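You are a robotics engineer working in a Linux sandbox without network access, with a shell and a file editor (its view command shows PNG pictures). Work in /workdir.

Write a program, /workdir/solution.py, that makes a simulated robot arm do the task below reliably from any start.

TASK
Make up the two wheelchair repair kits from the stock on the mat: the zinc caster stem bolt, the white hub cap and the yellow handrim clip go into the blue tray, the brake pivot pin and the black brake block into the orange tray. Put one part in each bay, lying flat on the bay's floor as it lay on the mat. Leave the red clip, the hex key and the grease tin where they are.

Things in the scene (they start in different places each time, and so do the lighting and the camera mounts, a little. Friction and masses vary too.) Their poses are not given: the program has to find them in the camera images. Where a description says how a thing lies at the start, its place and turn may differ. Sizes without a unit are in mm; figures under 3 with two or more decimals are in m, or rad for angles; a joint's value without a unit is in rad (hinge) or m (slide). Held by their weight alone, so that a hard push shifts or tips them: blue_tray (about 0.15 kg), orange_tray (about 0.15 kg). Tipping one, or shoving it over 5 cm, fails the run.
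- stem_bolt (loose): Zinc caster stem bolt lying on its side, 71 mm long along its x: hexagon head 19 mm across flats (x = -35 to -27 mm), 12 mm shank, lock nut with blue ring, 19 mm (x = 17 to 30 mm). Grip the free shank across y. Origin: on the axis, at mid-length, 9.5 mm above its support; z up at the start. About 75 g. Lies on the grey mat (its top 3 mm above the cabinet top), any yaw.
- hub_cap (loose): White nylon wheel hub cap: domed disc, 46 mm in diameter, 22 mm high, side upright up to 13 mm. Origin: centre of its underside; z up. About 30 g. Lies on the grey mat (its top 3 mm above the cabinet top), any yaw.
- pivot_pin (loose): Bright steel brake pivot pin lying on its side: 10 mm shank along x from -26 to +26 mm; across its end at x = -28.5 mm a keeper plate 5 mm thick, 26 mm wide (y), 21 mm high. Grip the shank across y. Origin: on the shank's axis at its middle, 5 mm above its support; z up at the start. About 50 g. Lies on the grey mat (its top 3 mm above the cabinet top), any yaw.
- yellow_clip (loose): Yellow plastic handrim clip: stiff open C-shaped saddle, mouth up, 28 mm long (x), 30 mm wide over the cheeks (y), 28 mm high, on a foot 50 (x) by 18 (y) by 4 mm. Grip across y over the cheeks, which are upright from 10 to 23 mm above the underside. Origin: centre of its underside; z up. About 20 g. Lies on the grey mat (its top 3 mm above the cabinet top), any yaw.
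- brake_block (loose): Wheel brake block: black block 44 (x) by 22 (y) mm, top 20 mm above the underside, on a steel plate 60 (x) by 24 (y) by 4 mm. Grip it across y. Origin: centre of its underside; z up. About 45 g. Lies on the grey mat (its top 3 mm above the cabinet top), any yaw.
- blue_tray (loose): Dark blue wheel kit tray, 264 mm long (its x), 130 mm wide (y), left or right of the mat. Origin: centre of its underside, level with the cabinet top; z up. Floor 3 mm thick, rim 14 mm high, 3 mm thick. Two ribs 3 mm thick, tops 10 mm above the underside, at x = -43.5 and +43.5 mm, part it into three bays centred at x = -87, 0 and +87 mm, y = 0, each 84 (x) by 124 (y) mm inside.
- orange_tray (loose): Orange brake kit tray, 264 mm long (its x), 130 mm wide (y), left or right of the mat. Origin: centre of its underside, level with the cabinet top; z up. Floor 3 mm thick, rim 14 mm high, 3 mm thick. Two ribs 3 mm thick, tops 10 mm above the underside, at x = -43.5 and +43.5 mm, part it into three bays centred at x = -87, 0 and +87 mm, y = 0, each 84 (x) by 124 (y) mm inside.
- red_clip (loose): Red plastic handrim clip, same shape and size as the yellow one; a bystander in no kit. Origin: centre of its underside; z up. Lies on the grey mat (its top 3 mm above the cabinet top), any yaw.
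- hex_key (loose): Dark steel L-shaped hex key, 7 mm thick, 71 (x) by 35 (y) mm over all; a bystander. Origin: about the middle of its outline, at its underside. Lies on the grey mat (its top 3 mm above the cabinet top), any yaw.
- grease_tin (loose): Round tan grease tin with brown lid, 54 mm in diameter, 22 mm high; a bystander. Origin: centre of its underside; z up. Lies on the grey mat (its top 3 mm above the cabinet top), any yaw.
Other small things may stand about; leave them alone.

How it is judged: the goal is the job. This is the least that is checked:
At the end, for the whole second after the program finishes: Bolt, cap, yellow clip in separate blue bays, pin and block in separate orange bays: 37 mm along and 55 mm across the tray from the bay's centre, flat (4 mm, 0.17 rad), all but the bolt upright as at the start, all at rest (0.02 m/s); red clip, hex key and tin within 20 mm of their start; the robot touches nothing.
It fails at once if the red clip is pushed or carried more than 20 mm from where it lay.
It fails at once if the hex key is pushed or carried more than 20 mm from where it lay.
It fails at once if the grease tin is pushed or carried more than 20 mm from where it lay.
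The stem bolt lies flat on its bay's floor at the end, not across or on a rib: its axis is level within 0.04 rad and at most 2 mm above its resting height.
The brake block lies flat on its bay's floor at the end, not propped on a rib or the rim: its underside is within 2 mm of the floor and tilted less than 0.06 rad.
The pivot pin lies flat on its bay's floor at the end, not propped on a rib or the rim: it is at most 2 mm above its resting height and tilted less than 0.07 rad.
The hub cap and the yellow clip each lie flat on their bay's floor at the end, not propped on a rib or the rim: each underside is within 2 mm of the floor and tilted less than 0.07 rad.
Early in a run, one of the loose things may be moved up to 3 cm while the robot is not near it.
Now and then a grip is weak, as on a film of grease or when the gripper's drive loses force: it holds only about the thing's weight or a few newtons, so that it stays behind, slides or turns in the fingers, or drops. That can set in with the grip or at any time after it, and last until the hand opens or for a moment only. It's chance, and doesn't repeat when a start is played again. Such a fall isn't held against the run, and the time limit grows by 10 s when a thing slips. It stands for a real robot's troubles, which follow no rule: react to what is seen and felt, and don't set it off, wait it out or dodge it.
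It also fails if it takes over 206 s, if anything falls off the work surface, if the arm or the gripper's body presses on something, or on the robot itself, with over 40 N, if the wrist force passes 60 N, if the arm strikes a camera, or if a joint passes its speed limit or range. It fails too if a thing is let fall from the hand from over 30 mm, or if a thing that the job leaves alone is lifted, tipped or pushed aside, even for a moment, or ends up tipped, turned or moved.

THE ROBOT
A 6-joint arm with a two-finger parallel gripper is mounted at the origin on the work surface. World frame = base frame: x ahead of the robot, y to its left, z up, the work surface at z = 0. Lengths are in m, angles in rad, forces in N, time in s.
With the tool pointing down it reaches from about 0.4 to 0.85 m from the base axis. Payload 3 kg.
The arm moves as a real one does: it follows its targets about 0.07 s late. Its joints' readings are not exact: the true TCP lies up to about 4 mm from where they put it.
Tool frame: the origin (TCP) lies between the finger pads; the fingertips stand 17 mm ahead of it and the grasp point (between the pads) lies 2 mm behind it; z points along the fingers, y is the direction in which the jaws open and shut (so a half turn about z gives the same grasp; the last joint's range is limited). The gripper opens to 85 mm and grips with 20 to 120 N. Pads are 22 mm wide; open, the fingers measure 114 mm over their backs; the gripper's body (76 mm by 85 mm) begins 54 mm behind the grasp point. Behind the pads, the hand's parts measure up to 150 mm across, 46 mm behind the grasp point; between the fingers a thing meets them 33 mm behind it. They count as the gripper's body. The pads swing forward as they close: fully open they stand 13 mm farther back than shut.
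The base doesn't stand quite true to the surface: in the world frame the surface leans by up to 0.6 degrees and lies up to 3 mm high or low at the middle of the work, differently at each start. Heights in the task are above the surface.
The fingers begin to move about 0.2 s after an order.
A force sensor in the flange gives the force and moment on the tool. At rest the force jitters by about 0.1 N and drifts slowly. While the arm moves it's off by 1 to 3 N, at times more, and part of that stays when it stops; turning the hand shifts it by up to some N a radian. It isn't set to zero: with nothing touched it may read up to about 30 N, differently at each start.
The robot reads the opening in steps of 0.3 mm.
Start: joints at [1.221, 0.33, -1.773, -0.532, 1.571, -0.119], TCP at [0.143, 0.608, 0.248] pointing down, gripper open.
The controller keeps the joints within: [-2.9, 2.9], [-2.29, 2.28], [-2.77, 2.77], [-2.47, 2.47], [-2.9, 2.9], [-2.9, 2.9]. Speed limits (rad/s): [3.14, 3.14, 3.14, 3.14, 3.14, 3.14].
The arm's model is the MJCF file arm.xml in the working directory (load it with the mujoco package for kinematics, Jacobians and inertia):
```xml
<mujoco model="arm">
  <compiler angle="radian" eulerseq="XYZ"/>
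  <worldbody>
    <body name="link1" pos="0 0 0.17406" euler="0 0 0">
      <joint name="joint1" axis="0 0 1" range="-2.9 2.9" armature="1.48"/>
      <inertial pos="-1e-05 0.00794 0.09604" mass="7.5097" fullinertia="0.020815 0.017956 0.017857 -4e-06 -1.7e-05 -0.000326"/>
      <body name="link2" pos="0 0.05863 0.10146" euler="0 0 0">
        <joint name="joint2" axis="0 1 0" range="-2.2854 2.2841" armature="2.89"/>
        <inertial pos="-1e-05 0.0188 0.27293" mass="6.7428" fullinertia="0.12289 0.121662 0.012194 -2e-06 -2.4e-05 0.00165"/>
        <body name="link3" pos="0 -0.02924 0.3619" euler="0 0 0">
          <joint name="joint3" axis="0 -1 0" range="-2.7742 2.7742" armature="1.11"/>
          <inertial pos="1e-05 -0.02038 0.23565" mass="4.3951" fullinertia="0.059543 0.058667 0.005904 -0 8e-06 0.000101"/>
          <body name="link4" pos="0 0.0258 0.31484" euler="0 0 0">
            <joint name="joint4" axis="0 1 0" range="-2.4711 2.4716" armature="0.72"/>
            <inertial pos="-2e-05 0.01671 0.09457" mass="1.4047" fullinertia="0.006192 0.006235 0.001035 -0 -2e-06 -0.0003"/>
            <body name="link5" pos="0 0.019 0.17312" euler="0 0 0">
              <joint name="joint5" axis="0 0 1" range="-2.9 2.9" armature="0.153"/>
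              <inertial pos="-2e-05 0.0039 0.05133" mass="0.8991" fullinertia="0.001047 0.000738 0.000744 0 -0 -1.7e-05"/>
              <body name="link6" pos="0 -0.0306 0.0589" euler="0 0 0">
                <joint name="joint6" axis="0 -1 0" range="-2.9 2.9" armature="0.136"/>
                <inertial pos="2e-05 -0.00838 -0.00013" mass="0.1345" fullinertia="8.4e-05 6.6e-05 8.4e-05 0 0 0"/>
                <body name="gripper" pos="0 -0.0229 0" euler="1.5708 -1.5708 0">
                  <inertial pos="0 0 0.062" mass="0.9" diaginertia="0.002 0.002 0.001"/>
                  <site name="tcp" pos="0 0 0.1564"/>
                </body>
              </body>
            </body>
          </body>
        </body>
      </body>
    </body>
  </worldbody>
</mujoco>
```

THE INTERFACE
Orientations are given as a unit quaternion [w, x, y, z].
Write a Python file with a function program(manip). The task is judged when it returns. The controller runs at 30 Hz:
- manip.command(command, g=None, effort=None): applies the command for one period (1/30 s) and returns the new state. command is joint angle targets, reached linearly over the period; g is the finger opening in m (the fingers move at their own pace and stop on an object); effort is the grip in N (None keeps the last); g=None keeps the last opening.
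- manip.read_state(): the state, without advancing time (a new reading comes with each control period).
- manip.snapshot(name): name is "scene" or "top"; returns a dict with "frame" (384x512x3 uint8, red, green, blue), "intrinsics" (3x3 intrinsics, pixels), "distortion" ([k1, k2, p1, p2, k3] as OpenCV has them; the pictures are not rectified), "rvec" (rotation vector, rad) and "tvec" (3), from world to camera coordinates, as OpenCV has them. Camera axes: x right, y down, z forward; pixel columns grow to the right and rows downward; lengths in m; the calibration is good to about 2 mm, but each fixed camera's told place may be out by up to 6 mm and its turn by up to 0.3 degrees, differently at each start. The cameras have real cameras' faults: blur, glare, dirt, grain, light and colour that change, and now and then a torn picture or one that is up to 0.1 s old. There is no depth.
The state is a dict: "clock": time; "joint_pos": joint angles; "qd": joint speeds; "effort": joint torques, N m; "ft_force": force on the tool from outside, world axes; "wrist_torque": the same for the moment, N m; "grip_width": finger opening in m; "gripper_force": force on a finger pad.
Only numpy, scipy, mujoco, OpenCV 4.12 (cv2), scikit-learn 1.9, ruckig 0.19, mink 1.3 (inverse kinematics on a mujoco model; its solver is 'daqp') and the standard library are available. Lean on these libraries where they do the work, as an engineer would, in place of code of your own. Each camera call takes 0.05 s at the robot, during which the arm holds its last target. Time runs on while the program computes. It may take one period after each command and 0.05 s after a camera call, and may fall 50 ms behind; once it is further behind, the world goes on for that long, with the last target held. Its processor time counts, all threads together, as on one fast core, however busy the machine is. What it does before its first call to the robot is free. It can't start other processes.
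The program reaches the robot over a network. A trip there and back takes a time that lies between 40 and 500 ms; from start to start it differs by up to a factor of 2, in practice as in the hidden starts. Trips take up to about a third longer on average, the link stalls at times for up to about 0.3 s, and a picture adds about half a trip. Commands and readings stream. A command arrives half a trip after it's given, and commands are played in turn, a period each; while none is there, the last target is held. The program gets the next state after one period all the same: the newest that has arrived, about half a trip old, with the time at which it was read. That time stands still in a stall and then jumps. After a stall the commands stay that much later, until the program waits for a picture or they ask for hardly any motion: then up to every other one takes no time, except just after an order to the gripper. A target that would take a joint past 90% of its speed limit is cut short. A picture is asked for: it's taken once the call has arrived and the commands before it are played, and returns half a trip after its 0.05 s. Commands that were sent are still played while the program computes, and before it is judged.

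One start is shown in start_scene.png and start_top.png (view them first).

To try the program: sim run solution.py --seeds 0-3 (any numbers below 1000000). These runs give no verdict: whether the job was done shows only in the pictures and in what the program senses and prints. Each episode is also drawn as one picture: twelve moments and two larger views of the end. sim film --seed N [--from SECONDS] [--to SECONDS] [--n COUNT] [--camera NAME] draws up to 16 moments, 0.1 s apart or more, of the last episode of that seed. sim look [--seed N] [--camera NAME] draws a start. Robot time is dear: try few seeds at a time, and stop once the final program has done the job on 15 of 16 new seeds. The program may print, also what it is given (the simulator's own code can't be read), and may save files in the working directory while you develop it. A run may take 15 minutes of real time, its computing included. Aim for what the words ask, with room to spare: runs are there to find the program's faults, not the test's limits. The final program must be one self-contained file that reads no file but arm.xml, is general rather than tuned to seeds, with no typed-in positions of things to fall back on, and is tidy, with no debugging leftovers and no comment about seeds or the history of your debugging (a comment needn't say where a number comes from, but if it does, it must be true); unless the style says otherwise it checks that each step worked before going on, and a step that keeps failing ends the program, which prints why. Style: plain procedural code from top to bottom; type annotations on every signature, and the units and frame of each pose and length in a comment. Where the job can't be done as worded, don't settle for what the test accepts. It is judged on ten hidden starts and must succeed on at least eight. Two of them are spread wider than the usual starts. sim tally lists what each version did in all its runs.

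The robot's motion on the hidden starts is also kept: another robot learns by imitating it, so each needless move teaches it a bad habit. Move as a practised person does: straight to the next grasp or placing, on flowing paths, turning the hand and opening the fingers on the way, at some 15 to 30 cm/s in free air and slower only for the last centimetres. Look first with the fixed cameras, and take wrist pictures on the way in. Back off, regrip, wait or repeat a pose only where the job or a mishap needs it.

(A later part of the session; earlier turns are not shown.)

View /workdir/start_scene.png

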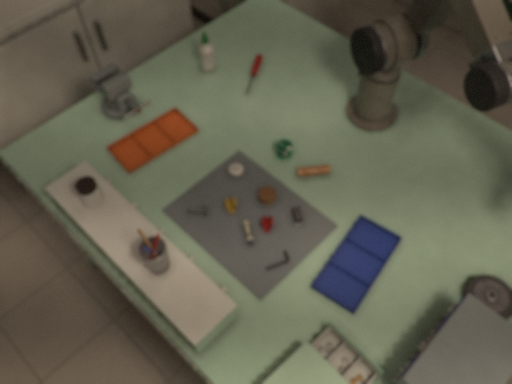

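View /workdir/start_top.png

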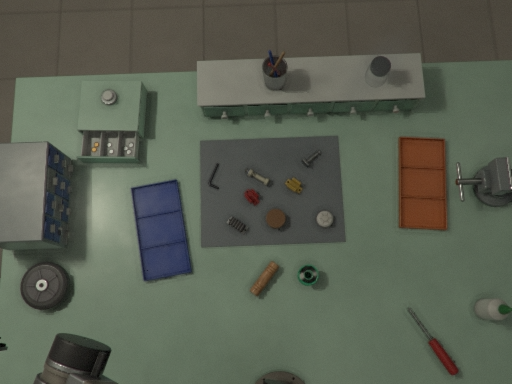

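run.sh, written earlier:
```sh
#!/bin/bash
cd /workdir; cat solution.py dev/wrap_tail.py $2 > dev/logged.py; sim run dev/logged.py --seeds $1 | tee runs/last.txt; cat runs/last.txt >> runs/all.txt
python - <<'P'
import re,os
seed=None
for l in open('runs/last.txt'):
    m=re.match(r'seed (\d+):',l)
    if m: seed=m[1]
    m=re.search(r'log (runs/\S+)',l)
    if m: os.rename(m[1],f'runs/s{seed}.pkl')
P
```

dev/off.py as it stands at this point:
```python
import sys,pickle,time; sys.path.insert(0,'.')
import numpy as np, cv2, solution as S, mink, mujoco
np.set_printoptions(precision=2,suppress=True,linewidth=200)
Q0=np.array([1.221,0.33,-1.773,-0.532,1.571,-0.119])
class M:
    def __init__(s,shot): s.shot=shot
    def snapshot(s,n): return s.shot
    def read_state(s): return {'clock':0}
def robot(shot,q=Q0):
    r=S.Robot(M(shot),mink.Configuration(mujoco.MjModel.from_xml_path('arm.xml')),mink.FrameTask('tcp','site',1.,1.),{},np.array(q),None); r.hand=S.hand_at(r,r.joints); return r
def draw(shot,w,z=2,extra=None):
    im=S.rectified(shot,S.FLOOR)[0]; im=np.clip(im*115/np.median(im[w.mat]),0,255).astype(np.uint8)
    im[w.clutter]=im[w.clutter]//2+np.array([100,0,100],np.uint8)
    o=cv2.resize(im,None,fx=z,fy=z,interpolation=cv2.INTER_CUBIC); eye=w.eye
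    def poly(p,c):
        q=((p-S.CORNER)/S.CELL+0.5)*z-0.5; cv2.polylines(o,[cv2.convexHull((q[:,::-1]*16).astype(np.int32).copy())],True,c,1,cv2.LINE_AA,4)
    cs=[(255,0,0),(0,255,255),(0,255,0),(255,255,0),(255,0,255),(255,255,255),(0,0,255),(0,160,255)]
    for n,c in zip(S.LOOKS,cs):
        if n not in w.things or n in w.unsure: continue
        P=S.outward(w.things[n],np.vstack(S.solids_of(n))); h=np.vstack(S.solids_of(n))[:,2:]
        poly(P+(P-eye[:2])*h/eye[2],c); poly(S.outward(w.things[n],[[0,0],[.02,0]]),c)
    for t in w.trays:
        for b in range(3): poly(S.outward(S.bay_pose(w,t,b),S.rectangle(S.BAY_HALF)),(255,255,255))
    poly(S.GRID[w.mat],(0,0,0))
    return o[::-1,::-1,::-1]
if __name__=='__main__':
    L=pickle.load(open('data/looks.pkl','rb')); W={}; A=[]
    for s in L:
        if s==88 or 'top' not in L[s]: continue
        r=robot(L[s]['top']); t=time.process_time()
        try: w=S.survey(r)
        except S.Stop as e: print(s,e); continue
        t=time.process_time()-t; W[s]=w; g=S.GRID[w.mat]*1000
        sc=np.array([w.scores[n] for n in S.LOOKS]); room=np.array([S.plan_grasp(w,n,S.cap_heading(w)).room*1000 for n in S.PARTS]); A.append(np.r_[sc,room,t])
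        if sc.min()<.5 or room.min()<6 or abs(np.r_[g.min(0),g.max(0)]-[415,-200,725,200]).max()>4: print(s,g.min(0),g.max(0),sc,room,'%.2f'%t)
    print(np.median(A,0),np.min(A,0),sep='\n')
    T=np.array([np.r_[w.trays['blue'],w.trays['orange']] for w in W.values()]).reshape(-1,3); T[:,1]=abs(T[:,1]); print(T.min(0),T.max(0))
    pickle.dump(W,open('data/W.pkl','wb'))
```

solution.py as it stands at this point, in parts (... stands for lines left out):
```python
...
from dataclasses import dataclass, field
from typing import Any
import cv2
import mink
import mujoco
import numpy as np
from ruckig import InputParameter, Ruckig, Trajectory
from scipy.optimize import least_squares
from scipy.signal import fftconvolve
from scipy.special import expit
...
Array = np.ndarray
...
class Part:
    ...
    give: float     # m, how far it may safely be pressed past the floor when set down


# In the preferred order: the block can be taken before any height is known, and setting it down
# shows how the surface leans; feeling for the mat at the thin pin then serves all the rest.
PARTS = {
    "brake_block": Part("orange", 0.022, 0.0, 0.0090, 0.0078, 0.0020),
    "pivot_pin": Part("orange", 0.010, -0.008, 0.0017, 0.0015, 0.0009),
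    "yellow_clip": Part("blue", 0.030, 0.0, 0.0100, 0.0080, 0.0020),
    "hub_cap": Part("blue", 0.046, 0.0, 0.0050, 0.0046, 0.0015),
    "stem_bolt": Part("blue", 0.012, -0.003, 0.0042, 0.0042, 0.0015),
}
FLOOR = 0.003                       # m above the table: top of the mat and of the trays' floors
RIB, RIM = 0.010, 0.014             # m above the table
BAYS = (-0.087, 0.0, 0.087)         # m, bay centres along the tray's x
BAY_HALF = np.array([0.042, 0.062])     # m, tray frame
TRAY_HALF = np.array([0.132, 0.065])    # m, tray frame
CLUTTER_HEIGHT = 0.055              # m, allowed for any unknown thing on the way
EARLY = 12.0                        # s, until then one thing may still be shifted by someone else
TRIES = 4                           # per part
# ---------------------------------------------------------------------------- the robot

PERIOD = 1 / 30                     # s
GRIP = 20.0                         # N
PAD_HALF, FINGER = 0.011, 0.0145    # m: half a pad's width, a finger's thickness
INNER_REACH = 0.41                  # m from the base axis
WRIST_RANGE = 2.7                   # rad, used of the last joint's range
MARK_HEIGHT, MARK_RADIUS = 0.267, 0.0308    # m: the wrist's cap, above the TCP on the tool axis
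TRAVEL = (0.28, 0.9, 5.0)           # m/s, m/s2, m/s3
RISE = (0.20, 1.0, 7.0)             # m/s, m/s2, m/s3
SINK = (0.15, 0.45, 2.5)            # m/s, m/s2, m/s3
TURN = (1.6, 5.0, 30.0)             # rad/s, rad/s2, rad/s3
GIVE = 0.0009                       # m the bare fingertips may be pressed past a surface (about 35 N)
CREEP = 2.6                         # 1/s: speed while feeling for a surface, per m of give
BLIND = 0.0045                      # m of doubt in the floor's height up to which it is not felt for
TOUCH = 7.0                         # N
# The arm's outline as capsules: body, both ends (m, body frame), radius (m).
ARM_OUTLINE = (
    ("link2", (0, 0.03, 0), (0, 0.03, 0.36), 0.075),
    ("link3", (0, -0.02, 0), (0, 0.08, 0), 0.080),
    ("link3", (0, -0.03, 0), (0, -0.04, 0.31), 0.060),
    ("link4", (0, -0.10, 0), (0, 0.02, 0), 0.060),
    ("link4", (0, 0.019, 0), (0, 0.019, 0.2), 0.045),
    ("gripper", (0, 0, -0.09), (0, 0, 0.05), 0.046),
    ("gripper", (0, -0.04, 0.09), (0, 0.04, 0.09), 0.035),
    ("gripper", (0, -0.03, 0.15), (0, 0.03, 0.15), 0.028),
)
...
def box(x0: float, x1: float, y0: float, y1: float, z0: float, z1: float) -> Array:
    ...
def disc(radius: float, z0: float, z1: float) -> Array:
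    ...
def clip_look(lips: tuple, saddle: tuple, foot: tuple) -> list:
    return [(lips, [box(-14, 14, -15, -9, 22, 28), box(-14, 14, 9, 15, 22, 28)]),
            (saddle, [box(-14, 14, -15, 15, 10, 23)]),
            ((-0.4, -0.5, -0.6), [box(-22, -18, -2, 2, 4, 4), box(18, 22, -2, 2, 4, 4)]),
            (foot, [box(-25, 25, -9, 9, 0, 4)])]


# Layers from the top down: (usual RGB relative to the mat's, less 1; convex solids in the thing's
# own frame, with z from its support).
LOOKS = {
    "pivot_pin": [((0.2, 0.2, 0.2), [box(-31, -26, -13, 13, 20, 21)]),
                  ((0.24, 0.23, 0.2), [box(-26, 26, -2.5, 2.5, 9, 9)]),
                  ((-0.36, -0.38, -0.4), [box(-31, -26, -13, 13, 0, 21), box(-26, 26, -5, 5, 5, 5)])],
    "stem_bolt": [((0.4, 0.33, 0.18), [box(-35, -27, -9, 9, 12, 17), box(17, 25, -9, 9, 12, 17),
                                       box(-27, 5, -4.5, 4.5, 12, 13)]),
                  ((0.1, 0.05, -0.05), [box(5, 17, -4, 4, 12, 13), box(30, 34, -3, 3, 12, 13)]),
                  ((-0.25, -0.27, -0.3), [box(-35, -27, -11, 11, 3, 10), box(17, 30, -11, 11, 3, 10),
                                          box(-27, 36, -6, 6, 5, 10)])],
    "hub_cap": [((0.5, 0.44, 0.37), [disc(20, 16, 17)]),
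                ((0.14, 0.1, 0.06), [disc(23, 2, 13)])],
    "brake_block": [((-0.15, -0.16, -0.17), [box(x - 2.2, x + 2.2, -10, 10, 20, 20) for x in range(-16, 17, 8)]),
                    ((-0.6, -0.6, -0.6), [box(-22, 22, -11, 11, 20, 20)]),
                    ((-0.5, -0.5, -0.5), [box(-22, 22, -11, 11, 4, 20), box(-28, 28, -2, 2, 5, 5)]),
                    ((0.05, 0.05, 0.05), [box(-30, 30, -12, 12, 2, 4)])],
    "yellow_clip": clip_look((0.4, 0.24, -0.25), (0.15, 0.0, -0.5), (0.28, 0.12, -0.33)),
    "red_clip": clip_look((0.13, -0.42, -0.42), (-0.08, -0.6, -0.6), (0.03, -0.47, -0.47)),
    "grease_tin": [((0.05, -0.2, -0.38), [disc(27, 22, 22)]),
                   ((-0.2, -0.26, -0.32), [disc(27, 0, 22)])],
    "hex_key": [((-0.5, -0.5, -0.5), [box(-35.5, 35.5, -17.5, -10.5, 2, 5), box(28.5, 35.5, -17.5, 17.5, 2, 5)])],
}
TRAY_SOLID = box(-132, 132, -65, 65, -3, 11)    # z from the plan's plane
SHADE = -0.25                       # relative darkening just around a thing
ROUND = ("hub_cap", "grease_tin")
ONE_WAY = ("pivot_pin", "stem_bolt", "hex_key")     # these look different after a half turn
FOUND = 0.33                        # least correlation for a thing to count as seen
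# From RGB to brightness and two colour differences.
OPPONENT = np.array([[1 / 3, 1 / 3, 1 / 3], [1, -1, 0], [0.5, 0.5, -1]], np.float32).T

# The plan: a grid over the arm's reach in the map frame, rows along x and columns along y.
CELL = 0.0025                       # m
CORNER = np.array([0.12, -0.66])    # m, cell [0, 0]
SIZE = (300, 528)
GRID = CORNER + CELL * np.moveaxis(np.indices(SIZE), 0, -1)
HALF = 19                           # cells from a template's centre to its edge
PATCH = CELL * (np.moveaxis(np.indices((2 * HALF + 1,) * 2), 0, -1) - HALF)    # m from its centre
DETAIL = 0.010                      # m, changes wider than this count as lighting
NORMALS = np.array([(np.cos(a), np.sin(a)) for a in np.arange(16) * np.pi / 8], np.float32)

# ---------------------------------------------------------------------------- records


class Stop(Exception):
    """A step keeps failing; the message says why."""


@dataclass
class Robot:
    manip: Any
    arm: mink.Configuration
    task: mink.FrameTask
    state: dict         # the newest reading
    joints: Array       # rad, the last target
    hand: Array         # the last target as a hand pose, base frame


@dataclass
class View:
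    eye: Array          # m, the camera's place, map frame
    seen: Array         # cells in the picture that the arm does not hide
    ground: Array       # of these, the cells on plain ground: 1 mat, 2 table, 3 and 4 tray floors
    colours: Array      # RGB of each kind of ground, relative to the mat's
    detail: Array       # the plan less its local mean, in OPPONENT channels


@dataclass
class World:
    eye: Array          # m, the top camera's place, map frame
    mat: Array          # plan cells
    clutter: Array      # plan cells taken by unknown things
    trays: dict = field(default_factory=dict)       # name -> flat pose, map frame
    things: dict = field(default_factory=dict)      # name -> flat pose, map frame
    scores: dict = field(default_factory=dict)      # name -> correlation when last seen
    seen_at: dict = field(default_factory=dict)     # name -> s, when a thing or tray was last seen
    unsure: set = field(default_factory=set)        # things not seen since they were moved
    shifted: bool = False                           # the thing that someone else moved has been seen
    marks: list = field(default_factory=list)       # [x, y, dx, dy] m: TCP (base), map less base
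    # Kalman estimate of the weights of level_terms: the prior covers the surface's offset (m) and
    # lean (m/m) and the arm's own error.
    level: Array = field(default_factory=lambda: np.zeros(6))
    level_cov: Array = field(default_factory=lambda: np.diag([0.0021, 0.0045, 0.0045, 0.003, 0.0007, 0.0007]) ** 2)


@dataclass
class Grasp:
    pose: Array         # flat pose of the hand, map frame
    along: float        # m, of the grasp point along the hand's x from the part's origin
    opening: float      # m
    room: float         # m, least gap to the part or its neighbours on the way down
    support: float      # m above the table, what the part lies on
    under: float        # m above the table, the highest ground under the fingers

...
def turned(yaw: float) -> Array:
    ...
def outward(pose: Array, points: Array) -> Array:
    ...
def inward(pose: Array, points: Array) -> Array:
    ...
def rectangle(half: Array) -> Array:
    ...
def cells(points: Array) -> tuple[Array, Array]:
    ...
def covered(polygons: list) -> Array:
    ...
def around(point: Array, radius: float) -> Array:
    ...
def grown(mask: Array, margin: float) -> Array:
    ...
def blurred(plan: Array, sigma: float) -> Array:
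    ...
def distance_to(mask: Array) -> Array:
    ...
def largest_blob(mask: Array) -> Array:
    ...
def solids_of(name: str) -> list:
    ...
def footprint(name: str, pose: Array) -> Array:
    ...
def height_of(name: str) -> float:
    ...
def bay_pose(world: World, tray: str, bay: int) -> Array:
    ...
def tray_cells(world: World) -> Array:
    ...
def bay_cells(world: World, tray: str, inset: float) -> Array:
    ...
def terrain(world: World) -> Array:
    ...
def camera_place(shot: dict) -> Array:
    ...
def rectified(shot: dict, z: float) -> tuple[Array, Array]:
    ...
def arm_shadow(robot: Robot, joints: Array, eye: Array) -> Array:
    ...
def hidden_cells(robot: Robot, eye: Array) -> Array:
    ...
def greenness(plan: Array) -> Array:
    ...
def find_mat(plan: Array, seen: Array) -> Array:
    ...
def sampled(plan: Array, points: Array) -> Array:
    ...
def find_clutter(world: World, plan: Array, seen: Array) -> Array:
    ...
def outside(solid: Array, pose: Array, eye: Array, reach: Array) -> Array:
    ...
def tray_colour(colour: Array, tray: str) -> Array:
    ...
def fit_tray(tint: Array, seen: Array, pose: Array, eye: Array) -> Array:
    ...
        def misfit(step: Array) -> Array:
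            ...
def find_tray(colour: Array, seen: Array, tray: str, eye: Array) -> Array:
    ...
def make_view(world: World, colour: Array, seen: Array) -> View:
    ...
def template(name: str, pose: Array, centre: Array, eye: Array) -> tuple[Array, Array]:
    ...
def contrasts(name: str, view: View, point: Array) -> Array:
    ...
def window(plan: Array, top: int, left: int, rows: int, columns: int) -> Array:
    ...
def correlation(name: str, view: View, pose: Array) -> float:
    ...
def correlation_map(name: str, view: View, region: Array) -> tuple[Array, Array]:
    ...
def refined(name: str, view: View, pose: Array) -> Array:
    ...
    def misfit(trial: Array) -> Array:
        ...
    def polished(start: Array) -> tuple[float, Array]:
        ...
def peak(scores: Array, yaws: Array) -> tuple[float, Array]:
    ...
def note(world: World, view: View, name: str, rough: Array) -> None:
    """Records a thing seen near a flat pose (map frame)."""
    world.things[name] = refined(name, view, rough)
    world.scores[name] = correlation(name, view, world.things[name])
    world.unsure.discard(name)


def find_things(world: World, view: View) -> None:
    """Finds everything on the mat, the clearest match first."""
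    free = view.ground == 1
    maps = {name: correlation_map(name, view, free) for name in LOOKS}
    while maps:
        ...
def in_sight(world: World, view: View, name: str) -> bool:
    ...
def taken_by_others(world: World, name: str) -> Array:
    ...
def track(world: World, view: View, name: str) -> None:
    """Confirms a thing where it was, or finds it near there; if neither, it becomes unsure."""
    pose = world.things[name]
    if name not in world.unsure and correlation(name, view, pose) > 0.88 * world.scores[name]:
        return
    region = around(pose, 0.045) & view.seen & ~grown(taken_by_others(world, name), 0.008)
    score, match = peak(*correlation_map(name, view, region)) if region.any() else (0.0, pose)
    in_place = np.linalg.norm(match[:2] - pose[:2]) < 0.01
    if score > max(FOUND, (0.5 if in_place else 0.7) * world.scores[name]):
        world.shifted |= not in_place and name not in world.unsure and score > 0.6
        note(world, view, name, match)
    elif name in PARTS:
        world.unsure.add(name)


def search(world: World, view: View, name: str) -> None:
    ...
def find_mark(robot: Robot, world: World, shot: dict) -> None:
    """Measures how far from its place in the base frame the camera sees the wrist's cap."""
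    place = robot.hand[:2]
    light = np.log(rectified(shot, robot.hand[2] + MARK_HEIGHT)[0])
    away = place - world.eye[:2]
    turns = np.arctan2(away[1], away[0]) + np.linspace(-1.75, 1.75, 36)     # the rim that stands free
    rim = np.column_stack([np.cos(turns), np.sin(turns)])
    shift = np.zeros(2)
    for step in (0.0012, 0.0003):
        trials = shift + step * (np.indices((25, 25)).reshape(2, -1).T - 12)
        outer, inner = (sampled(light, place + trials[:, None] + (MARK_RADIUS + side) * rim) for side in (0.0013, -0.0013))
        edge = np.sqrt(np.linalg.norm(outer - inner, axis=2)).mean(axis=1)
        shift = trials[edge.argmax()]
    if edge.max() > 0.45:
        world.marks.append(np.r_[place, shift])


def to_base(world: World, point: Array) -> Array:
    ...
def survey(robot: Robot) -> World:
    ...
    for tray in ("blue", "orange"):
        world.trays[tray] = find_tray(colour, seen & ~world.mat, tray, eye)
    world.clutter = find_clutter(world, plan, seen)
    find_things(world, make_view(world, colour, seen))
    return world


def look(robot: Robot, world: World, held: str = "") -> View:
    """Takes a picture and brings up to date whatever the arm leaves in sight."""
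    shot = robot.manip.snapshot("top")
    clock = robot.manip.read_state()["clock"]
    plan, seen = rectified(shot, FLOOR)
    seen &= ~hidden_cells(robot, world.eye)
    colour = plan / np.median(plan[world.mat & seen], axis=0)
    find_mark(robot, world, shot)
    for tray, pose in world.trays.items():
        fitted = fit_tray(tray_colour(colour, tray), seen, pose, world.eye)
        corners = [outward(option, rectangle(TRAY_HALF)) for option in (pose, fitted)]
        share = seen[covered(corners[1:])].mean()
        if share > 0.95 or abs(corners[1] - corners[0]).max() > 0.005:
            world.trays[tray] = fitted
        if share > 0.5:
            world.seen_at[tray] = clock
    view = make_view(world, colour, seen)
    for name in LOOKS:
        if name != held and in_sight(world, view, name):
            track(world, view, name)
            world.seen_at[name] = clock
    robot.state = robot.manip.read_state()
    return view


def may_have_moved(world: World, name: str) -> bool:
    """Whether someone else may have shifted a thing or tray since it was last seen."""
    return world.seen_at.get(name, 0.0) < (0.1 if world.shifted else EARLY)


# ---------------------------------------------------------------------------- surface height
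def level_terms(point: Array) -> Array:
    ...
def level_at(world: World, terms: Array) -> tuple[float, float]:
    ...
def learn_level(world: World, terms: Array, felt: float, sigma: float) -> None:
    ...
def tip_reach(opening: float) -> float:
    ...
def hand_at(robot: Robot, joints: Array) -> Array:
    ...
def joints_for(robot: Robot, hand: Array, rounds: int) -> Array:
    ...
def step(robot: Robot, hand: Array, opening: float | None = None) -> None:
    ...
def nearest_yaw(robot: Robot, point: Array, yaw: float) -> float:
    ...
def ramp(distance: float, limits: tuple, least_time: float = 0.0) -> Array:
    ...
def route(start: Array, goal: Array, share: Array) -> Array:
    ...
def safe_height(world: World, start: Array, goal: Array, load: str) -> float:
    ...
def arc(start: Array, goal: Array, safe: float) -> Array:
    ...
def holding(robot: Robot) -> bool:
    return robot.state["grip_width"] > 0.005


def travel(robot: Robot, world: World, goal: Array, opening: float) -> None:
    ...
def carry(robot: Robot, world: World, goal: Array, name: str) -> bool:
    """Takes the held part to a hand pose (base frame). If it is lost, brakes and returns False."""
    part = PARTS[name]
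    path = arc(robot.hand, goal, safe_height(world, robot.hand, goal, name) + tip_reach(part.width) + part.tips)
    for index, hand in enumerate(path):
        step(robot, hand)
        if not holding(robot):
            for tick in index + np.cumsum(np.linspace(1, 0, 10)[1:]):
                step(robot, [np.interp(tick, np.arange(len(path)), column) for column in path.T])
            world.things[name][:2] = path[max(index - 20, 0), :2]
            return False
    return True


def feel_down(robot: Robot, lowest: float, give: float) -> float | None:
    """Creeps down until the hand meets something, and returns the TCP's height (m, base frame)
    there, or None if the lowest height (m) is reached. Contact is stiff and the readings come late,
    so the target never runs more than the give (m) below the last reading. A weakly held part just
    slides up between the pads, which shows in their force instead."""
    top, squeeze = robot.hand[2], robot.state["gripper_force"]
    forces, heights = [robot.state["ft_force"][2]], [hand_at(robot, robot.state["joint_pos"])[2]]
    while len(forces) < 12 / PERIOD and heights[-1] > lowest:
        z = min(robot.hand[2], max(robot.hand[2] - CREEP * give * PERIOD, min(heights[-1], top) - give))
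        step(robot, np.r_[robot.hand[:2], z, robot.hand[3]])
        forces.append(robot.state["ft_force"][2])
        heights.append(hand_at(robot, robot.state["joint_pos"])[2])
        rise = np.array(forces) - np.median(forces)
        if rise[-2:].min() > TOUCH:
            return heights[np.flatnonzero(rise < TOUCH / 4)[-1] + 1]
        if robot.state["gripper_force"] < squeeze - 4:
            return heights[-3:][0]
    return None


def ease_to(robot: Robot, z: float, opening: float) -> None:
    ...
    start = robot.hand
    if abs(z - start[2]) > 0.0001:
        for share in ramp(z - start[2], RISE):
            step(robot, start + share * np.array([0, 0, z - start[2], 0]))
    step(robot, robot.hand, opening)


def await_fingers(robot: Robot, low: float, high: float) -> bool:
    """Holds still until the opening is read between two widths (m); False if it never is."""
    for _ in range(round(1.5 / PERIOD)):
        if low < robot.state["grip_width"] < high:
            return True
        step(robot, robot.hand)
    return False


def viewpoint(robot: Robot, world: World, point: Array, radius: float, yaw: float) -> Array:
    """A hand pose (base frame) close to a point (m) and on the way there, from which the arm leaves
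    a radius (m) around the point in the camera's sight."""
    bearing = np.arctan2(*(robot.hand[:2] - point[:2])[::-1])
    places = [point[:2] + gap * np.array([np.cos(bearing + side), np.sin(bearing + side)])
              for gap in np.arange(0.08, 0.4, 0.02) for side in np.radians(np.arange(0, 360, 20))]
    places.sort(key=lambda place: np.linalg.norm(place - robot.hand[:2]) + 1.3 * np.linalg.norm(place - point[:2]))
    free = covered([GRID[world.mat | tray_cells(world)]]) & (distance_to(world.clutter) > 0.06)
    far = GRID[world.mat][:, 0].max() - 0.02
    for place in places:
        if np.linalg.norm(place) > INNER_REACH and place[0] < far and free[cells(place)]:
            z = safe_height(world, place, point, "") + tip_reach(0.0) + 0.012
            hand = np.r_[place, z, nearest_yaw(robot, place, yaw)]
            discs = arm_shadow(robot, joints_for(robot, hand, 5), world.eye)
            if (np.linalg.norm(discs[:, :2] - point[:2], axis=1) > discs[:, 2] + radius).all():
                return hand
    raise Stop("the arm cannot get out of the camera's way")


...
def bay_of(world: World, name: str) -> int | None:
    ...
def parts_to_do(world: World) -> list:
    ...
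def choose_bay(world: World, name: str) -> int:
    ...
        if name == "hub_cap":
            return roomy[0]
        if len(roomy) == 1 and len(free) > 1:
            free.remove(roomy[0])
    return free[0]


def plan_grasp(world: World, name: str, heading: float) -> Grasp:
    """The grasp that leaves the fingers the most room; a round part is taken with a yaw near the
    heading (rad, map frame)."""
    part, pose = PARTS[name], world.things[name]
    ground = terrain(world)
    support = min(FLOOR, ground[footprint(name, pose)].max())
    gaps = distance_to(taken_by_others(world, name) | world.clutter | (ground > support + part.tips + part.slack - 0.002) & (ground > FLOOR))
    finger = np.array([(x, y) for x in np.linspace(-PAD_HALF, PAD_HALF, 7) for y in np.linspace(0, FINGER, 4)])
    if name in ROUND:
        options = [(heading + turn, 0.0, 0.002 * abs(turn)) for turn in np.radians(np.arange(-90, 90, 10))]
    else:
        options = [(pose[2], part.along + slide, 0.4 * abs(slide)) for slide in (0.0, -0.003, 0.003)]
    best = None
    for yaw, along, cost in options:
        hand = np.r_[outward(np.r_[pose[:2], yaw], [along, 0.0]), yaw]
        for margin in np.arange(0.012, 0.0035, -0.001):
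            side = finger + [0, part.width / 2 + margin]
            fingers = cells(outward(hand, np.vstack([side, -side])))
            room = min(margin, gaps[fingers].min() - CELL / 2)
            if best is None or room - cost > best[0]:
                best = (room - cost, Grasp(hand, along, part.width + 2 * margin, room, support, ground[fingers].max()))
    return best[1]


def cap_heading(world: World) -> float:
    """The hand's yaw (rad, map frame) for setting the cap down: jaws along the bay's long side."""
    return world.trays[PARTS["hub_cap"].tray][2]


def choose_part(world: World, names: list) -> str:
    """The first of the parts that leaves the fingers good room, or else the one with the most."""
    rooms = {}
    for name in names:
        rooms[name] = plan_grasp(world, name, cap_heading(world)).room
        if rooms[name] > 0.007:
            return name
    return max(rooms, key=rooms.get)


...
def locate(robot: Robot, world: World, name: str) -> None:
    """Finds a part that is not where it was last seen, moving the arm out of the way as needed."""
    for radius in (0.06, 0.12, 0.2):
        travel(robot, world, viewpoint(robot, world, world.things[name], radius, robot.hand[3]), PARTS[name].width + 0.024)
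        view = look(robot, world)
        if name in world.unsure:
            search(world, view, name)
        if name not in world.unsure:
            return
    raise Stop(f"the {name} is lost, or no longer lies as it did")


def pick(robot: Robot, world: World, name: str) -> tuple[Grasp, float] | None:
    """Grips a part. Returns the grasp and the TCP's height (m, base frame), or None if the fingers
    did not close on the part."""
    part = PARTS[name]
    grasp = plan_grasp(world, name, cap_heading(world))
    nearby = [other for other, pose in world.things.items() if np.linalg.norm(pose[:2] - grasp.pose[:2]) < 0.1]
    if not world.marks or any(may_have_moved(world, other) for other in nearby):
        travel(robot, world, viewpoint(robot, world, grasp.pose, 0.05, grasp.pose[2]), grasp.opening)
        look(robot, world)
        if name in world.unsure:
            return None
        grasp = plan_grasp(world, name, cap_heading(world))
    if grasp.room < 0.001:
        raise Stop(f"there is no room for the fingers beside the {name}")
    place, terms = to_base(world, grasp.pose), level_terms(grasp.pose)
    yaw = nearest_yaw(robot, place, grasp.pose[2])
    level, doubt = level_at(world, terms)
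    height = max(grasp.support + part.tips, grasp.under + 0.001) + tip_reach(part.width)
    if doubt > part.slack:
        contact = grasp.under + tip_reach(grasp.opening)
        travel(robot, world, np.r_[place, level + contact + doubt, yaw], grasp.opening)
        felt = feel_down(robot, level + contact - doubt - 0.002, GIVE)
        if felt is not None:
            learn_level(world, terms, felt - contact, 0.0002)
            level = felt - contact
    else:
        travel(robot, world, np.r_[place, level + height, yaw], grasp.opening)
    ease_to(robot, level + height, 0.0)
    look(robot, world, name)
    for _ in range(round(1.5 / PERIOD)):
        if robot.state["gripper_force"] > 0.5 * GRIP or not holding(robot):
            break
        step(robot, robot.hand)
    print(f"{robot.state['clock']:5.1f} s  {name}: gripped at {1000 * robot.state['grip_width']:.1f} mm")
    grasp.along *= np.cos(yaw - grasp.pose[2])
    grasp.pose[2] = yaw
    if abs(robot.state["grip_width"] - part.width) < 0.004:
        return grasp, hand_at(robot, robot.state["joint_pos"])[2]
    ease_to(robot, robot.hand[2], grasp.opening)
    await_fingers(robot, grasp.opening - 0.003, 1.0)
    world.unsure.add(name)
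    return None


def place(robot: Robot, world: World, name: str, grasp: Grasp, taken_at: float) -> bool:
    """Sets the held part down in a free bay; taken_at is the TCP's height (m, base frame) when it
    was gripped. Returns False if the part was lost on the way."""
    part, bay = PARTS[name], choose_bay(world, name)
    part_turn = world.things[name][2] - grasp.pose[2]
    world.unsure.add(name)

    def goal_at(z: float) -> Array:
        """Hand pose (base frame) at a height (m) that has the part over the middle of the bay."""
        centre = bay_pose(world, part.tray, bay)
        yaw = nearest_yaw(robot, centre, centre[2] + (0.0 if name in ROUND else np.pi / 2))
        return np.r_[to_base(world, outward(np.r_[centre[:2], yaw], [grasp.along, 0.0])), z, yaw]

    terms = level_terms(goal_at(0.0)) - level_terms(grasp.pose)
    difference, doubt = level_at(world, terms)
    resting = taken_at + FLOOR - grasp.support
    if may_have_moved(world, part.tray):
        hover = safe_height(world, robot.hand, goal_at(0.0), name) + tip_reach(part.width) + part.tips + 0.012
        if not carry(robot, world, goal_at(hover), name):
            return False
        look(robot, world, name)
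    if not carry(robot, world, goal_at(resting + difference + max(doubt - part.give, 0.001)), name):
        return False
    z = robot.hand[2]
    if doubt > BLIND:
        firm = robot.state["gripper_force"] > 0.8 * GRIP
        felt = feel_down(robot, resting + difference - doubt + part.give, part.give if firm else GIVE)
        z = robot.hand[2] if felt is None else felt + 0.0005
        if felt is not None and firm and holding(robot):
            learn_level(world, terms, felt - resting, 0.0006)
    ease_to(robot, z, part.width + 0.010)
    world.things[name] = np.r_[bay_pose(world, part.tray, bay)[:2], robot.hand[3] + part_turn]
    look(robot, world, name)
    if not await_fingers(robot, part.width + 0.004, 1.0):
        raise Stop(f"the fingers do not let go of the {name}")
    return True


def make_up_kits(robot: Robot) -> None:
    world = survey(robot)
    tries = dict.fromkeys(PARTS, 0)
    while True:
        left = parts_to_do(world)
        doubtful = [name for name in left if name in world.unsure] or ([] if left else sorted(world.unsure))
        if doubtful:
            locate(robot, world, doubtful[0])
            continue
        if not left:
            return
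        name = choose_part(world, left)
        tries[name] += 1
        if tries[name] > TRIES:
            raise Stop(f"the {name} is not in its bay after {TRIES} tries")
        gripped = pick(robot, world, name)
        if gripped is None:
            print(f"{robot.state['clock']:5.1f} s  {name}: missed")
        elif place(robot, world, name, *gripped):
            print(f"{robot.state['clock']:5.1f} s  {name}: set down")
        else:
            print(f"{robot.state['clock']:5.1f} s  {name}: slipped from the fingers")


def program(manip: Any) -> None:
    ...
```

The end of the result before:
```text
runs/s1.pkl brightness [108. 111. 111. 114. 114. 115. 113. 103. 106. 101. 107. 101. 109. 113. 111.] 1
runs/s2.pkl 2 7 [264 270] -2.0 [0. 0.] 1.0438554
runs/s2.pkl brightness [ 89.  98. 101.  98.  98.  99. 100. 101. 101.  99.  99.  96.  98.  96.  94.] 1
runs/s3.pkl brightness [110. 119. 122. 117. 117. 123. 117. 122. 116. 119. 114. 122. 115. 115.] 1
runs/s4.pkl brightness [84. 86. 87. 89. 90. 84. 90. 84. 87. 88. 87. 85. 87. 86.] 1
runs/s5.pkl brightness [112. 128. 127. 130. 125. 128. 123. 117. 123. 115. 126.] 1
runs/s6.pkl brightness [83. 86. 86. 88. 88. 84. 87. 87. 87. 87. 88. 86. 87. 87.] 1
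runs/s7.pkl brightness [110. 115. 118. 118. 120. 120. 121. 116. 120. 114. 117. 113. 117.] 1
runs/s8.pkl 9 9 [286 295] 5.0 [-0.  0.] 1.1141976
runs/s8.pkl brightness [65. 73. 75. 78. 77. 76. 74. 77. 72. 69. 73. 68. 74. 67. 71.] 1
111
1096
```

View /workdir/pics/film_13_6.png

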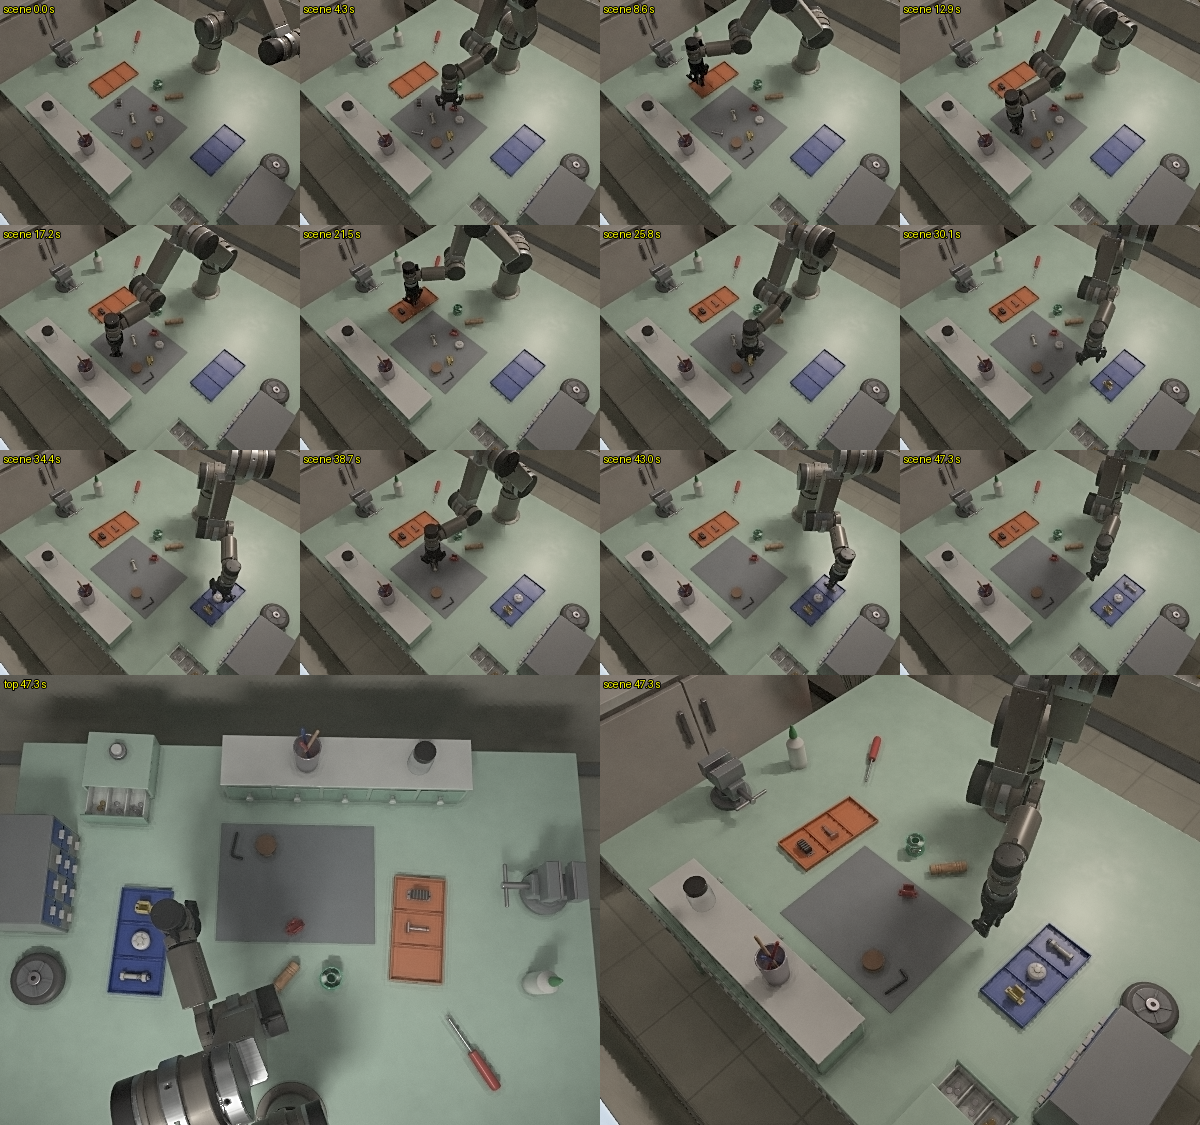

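```bash
cd /workdir; python - <<'E'
s=open('solution.py').read()
def R(a,b,n=1):
    global s
    assert s.count(a)==n,(a,s.count(a)); s=s.replace(a,b)
def B(a,b,new):
    global s
    i=s.index(a); j=s.index(b,i); s=s[:i]+new+s[j:]
R('Part("orange", 0.010, -0.008, 0.0017, 0.0015, 0.0009)','Part("orange", 0.010, -0.008, 0.0025, 0.0012, 0.0009)')
R("MARK_HEIGHT, MARK_RADIUS = 0.267, 0.0308    # m: the wrist's cap, above the TCP on the tool axis",
  "MARK_RADIUS = 0.031                 # m, of the round cap on the wrist\nMARK_OUT, MARK_UP = 0.0018, 0.268   # m, its centre from the TCP: away from the base axis, and up")
R("    place = robot.hand[:2]\n    light = np.log(rectified(shot, robot.hand[2] + MARK_HEIGHT)[0])",
  "    place = robot.hand[:2] * (1 + MARK_OUT / np.linalg.norm(robot.hand[:2]))\n    light = np.log(rectified(shot, robot.hand[2] + MARK_UP)[0])")
R("TOUCH = 7.0                         # N","TOUCH = 4.5                         # N")
R('''    unsure: set = field(default_factory=set)        # things not seen since they were moved
''','''    unsure: set = field(default_factory=set)        # parts not seen since they were moved
    missing: set = field(default_factory=set)       # of these, the ones not where they should be
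''')
R('''    # Kalman estimate of the weights of level_terms: the prior covers the surface's offset (m) and
    # lean (m/m) and the arm's own error.
    level: Array = field(default_factory=lambda: np.zeros(6))
''','''    # Kalman estimate of the weights of level_terms. The prior covers the surface's offset (m) and
    # lean (m/m) and the arm's own error; the fingertips tend to meet things about 2 mm early.
    level: Array = field(default_factory=lambda: np.array([0.0022, 0, 0, 0, 0, 0]))
''')
R("np.diag([0.0021, 0.0045,","np.diag([0.002, 0.0045,")
R('''    under: float        # m above the table, the highest ground under the fingers
''','''    under: Array        # m above the table, the ground at points under the fingers
''')
R("    world.unsure.discard(name)\n","    world.unsure.discard(name)\n    world.missing.discard(name)\n\n\ndef lose(world: World, name: str) -> None:\n    world.unsure.add(name)\n    world.missing.add(name)\n")
R("if neither, it becomes unsure.","if neither, a part is missing.")
R('''        world.shifted |= not in_place and name not in world.unsure and score > 0.6
''','')
R('''    elif name in PARTS:
        world.unsure.add(name)
''','''    elif name in PARTS:
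        lose(world, name)
''')
R('''def look(robot: Robot, world: World, held: str = "") -> View:
    """Takes a picture and brings up to date whatever the arm leaves in sight."""''','''def observe(robot: Robot, world: World, held: str) -> View:
    """Takes a picture and brings up to date whatever the arm leaves in sight."""''')
R('''def may_have_moved(''','''def look(robot: Robot, world: World, held: str = "") -> View:
    """Observes the scene, and once more if several things seem to have jumped, as in a torn picture."""
    before = {name: pose for name, pose in (world.things | world.trays).items() if name not in world.unsure}
    for _ in range(2):
        view = observe(robot, world, held)
        now = world.things | world.trays
        moved = [name for name, pose in before.items() if np.linalg.norm(now[name][:2] - pose[:2]) > 0.011]
        if len(moved) < 2:
            break
    world.shifted |= len(moved) == 1
    return view


def may_have_moved(''')
R('return robot.state["grip_width"] > 0.005','return robot.state["grip_width"] > 0.002')
R('''                step(robot, [np.interp(tick, np.arange(len(path)), column) for column in path.T])
            world.things[name][:2] = path[max(index - 20, 0), :2]
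''','''                step(robot, np.array([np.interp(tick, np.arange(len(path)), column) for column in path.T]))
            world.things[name] = path[max(index - 20, 0), [0, 1, 3]]    # about where it fell
''')
R("        if rise[-2:].min() > TOUCH:\n","        if heights[-1] < top + 0.003 and rise[-2:].min() > TOUCH:\n")
R("return heights[np.flatnonzero(rise < TOUCH / 4)[-1] + 1]","return min(top + 0.003, heights[np.flatnonzero(rise < TOUCH / 3)[-1] + 1])")
R('''        if robot.state["gripper_force"] < squeeze - 4:
            return heights[-3:][0]''','''        if heights[-1] < top + 0.003 and robot.state["gripper_force"] < squeeze - 4:
            return heights[-3:][0]''')
B("def plan_grasp","def cap_heading",'''def roomiest_grasp(world: World, name: str, ground: Array, obstacles: Array) -> Grasp:
    """The grasp that keeps the fingers farthest from both the part and the obstacle cells."""
    part, pose, gaps = PARTS[name], world.things[name], distance_to(obstacles)
    support = min(FLOOR, ground[footprint(name, pose)].max())
    finger = np.array([(x, y) for x in np.linspace(-PAD_HALF, PAD_HALF, 9) for y in np.linspace(0, FINGER, 7)])
    if name in ROUND:   # best taken with the yaw that it is set down with
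        options = [(world.trays[part.tray][2] + turn, 0.0, 0.002 * abs(turn)) for turn in np.radians(np.arange(-90, 90, 10))]
    else:
        options = [(pose[2], part.along + slide, 0.4 * abs(slide)) for slide in (0.0, -0.003, 0.003, 0.006)]
    grasps = []
    for yaw, along, cost in options:
        hand = np.r_[outward(np.r_[pose[:2], yaw], [along, 0.0]), yaw]
        for margin in np.arange(0.012, 0.0035, -0.001):
            side = finger + [0, part.width / 2 + margin]
            fingers = cells(outward(hand, np.vstack([side, -side])))
            room = min(margin, gaps[fingers].min() - CELL / 2)
            grasps.append((room - cost, Grasp(hand, along, part.width + 2 * margin, room, support, ground[fingers])))
    return max(grasps, key=lambda option: option[0])[1]


def plan_grasp(world: World, name: str) -> Grasp:
    """A grasp with the fingers clear of the trays' walls, or failing that, standing above them."""
    ground, others = terrain(world), taken_by_others(world, name) | world.clutter
    grasp = roomiest_grasp(world, name, ground, others | (ground > FLOOR))
    return grasp if grasp.room > 0.002 else roomiest_grasp(world, name, ground, others)


''')
B("def cap_heading","def choose_part","")
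s=s.replace("plan_grasp(world, name, cap_heading(world))","plan_grasp(world, name)")
R("for radius in (0.06, 0.12, 0.2):","for radius in (0.05, 0.12, 0.2):")
B('''    height = max(grasp.support + part.tips''',"def place(",'''    tips = max(grasp.support + part.tips, grasp.under.max() + 0.001)
    if doubt > min(part.slack, tips - grasp.under.max() + GIVE):
        contact = grasp.under.max() + tip_reach(grasp.opening)
        travel(robot, world, np.r_[place, level + contact + doubt, yaw], grasp.opening)
        felt = feel_down(robot, level + contact - doubt - 0.002, GIVE)
        if felt is not None and np.ptp(grasp.under) == 0:
            learn_level(world, terms, felt - contact, 0.0003)
        level = level - doubt if felt is None else felt - contact
    else:
        travel(robot, world, np.r_[place, level + tips + tip_reach(part.width), yaw], grasp.opening)
    ease_to(robot, level + tips + tip_reach(part.width), 0.0)
    look(robot, world, name)
    for _ in range(round(1.0 / PERIOD)):
        if not holding(robot) or (robot.state["gripper_force"] > 1 and robot.state["grip_width"] < part.width + 0.001):
            break
        step(robot, robot.hand)
    if abs(robot.state["grip_width"] - part.width) < 0.004:
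        grasp.along *= np.cos(yaw - grasp.pose[2])
        grasp.pose[2] = yaw
        return grasp, hand_at(robot, robot.state["joint_pos"])[2]
    print(f"{robot.state['clock']:5.1f} s  {name}: the fingers closed to {1000 * robot.state['grip_width']:.1f} mm")
    let_go(robot, robot.hand[2], grasp.opening)
    lose(world, name)
    return None


''')
B("def await_fingers","def viewpoint",'''def await_opening(robot: Robot, opening: float) -> None:
    """Holds still until the fingers are read to be nearly at an ordered opening (m)."""
    for _ in range(round(2.0 / PERIOD)):
        if robot.state["grip_width"] > opening - 0.005:
            return
        step(robot, robot.hand)
    raise Stop("the fingers do not open")


''')
R("    let_go(robot, robot.hand[2], grasp.opening)\n","    step(robot, robot.hand, grasp.opening)\n    await_opening(robot, grasp.opening)\n")
R('''        z = robot.hand[2] if felt is None else felt + 0.0005
''','''        z = robot.hand[2] if felt is None else felt + 0.0013
''')
R('''    ease_to(robot, z, part.width + 0.010)
''','''    ease_to(robot, z, part.width + 0.009)
    kept = holding(robot)
''')
R('''    if not await_fingers(robot, part.width + 0.004, 1.0):
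        raise Stop(f"the fingers do not let go of the {name}")
    return True''','''    await_opening(robot, part.width + 0.009)
    return kept''')
R('''        doubtful = [name for name in left if name in world.unsure] or ([] if left else sorted(world.unsure))
''','''        doubtful = sorted(world.missing if left else world.unsure)
''')
R('''        if gripped is None:
            print(f"{robot.state['clock']:5.1f} s  {name}: missed")
        elif place(robot, world, name, *gripped):
            print(f"{robot.state['clock']:5.1f} s  {name}: set down")
        else:
''','''        if gripped is None:
            continue
        if place(robot, world, name, *gripped):
            print(f"{robot.state['clock']:5.1f} s  {name}: set down")
        else:
            lose(world, name)
''')
open('solution.py','w').write(s)
E
sed -i 's/S.plan_grasp(w,n,S.cap_heading(w))/S.plan_grasp(w,n)/' dev/off.py
cat > dev/drop_tail.py <<'E'
# recovery test: the first try of each part is let go low over an awkward place
_place=place; _done=set()
def place(robot,world,name,grasp,taken_at):
    if name in _done: return _place(robot,world,name,grasp,taken_at)
    _done.add(name); part=PARTS[name]; t=world.trays[part.tray]; world.unsure.add(name)
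    side=np.sign(t[1]); m=GRID[world.mat]
    spots={'brake_block':(outward(t,[0.035,0.0]),t[2]+0.3),'pivot_pin':(outward(t,[-0.03,0.01]),t[2]-0.4),
       'yellow_clip':(outward(t,[0.0,-side*0.06]),t[2]+1.2),'hub_cap':(outward(t,[-0.035,0.02]),t[2]),'stem_bolt':(np.array([m[:,0].min()+.03,side*(m[:,1].max()+0.005)]),0.5)}
    p,yaw=spots[name]
    if not carry(robot,world,np.r_[to_base(world,p),taken_at+0.017,nearest_yaw(robot,p,yaw)],name): return False
    step(robot,robot.hand,part.width+0.02); await_opening(robot,part.width+0.02)
    world.things[name]=np.r_[p+[0.04,-0.04],0]; return False
E
dev/run.sh 5; dev/run.sh 7 dev/drop_tail.py; python dev/rep.py 5 7
```

```text
seed 5: stopped at 46.99 s: the force at the wrist passed 60 N (46.99 s, 1.33 s of it while the program computed)
  peaks (forces smoothed over 0.04 s; joint_speed as a share of its limit): {'wrist_N': 60.92, 'joint_speed': 0.53}
  printed:
     10.1 s  brake_block: set down
     21.6 s  pivot_pin: set down
     28.8 s  yellow_clip: set down
     37.5 s  hub_cap: set down
     45.5 s  stem_bolt: set down
    log runs/r224321874.pkl
seed 5 drawn, picture: /workdir/pics/film_14_5.png
1 run
seed 7: ran (88.95 s, 2.83 s of it while the program computed)
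  peaks (forces smoothed over 0.04 s; joint_speed as a share of its limit): {'wrist_N': 36.67, 'joint_speed': 0.77}
  printed:
     10.6 s  brake_block: slipped from the fingers
     18.4 s  brake_block: set down
     26.3 s  pivot_pin: slipped from the fingers
     35.0 s  pivot_pin: set down
     41.4 s  yellow_clip: slipped from the fingers
     51.0 s  yellow_clip: set down
     58.8 s  hub_cap: slipped from the fingers
     67.3 s  stem_bolt: slipped from the fingers
     78.5 s  stem_bolt: set down
     83.8 s  hub_cap: set down
     87.4 s  both kits are made up; each part was seen in its bay.
    log runs/r224496469.pkl
seed 7 drawn, picture: /workdir/pics/film_15_7.png
1 run
== seed 5
0 1.1 cpu 0.88  None 
1 4.5 cpu 0.11  [546.9 223.6  -2.4  -0.6]  yellow_clip:[ 18.7 -13.9]-0d s=0.87
2 6.5 cpu 0.07 brake_block [588.  131.6  -2.1  -1.2] 
3 10.1 cpu 0.07 brake_block [573.1 425.9  -0.9  -3. ]  brake_block?
4 18.2 cpu 0.25 pivot_pin [559.3  -3.7  -3.6   0. ]  yellow_clip:[0.1 0.1]1d s=0.74 brake_block:[2.4 1.4]1d s=0.80 bay2[2.2 1.6]
5 21.6 cpu 0.07 pivot_pin [485.5 435.3  -0.6  -2.1]  pivot_pin?
6 25.6 cpu 0.13 yellow_clip [ 502.3 -134.6   -2.4    3. ]  pivot_pin:[-0.6  0.3]-2d s=0.72 bay1[-0.7  0.2]
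7 28.8 cpu 0.07 yellow_clip [ 459.5 -448.4   -3.9    2.7]  yellow_clip?
8 32.0 cpu 0.15 hub_cap [ 657.2 -156.7   -3.6    0.3]  yellow_clip:[-0.9  1.8]-0d s=0.87 bay1[-1.1  1.7]
9 37.5 cpu 0.07 hub_cap [ 373.6 -441.9   -3.3    3.6]  hub_cap?
10 41.7 cpu 0.10 stem_bolt [655.   47.5  -3.   -0.6]  hub_cap:[3.1 3.2]-0d s=0.89 bay0[2.8 3.6]
11 45.5 cpu 0.06 stem_bolt [ 546.8 -460.8   -3.6    2.7]  stem_bolt?
feel 0.6s from 33.8 felt 34.0 peak 14
feel 4.3s from 27.3 felt 20.7 peak 25
feel 2.0s from 25.1 felt 21.0 peak 14
level [ 1.6  1.   6.6  1.2  0.4 -0.1]
== seed 7
0 1.0 cpu 0.88  None 
1 4.6 cpu 0.16  [416.2  52.2  -5.4  -0.9]  brake_block:[22.9  7.9]-0d s=0.74
2 6.8 cpu 0.06 brake_block [514.7 -83.2  -3.   -1.2] 
3 12.1 cpu 0.10  [550.1 458.5  -4.8  -0.9]  brake_block?
4 16.1 cpu 0.06 brake_block [575.2 424.2  -5.7  -3. ]  brake_block:[-45.2  40.5]27d s=0.62
5 18.4 cpu 0.07 brake_block [546.1 419.9  -3.9  -2.4]  brake_block?
6 25.4 cpu 0.25 pivot_pin [613.5 -72.5  -4.2   0. ]  brake_block:[-0.1 -2.1]3d s=0.82 bay1[-1.  -2.2]
7 27.5 cpu 0.13  [628.8  26.6  15.3  -6.3]  pivot_pin:[0.8 1.5]-1d s=0.85
8 29.4 cpu 0.07 pivot_pin [614.1 -71.4  -4.2   0.3] 
9 35.0 cpu 0.06 pivot_pin [633.5 424.1  -4.8  -1.8]  pivot_pin?
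10 39.0 cpu 0.13 yellow_clip [ 603.2 -148.3   -3.     0.3]  pivot_pin:[2.7 1.1]-1d s=0.85 bay2[2.9 0.7]
11 43.0 cpu 0.11  [ 402.9 -376.2   -1.8    0.9]  yellow_clip:[-147.4 -151.3]-93d s=0.71
12 48.7 cpu 0.07 yellow_clip [ 454.9 -300.6    3.3   -1.2] 
13 51.0 cpu 0.07 yellow_clip [ 443.9 -342.9   -1.2    0.3]  yellow_clip?
14 54.9 cpu 0.16 hub_cap [689.8 150.6  -3.   -0.6]  yellow_clip:[ 3.9 -1.2]-2d s=0.87 bay1[ 4.  -0.8]
15 60.4 cpu 0.12  [ 329.2 -345.6   -0.6   -0.9]  hub_cap? yellow_clip:[ 0.9 -0.9]-2d s=0.81 bay1[ 5.1 -1.5]
16 64.1 cpu 0.07 stem_bolt [478.2 152.   -3.6  -3.9]  hub_cap:[-34.   43.3]0d s=0.69
17 68.9 cpu 0.11  [ 402.3 -297.6   -1.5    0. ]  stem_bolt?
18 70.4 cpu 0.11  [ 351.7 -330.2    0.3    0.6] 
19 73.3 cpu 0.11  [473.6  37.3  -5.4  -1.8] 
20 75.8 cpu 0.08 stem_bolt [ 443.  -206.1   -2.1    1.2]  stem_bolt:[-48.7  35.5]207d s=0.55
21 78.5 cpu 0.08 stem_bolt [ 356.5 -330.6   -1.2   -0.3]  stem_bolt?
22 80.7 cpu 0.07 hub_cap [ 416.2 -315.9   -3.    -1.8] 
23 83.7 cpu 0.06 hub_cap [ 529.8 -352.3   -1.5    0.6]  hub_cap?
24 85.7 cpu 0.08  [ 607.3 -262.4   -2.4    0. ]  hub_cap:[3.4 1.6]120d s=0.82 bay2[3.2 2. ]
25 87.4 cpu 0.14  [ 468.6 -251.6   -0.3    1.8]  stem_bolt:[4.2 7.4]-180d s=0.83 bay0[3.4 7.8]
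feel 2.0s from 35.4 felt 32.5 peak 8
feel 2.9s from 27.5 felt 23.0 peak 34
feel 1.5s from 32.1 felt 30.6 peak 8
feel 3.7s from 32.3 felt 27.0 peak 8
level [ 4.3  1.   7.3  1.1  0.4 -0. ]
 hold 6.8 brake_block 0/41.4 22/21.5 22/21.5 21/21.5 21/21.5 21/21.5 21/21.5 21/21.5 21/21.5 21/21.5 21/21.5 21/21.5 21/21.5 21/21.5 0/38.5 0/42.1 0/42.1
 hold 25.4 pivot_pin 23/8.7 7/9.6 2/9.3 0/0.0 0/0.0 0/0.0
 hold 39.0 yellow_clip 21/29.5 21/29.5 9/29.9 9/29.9 9/29.9 9/29.9 9/29.9 9/29.9 9/29.9 0/50.1 0/50.1 0/50.1 0/53.9
 hold 54.9 hub_cap 20/44.6 20/44.6 21/44.6 21/44.6 21/44.6 21/44.6 21/44.6 21/44.6 21/44.6 21/44.6 21/44.6 21/44.6 21/44.6 21/44.6 0/60.0 0/66.1 0/66.1 0/66.1
 hold 64.1 stem_bolt 0/12.8 23/10.9 24/10.9 23/10.9 23/10.9 23/10.9 23/10.9 23/10.9 23/10.9 23/10.9 23/10.9 23/10.9 0/32.1 0/32.1 0/32.1 0/36.0
```

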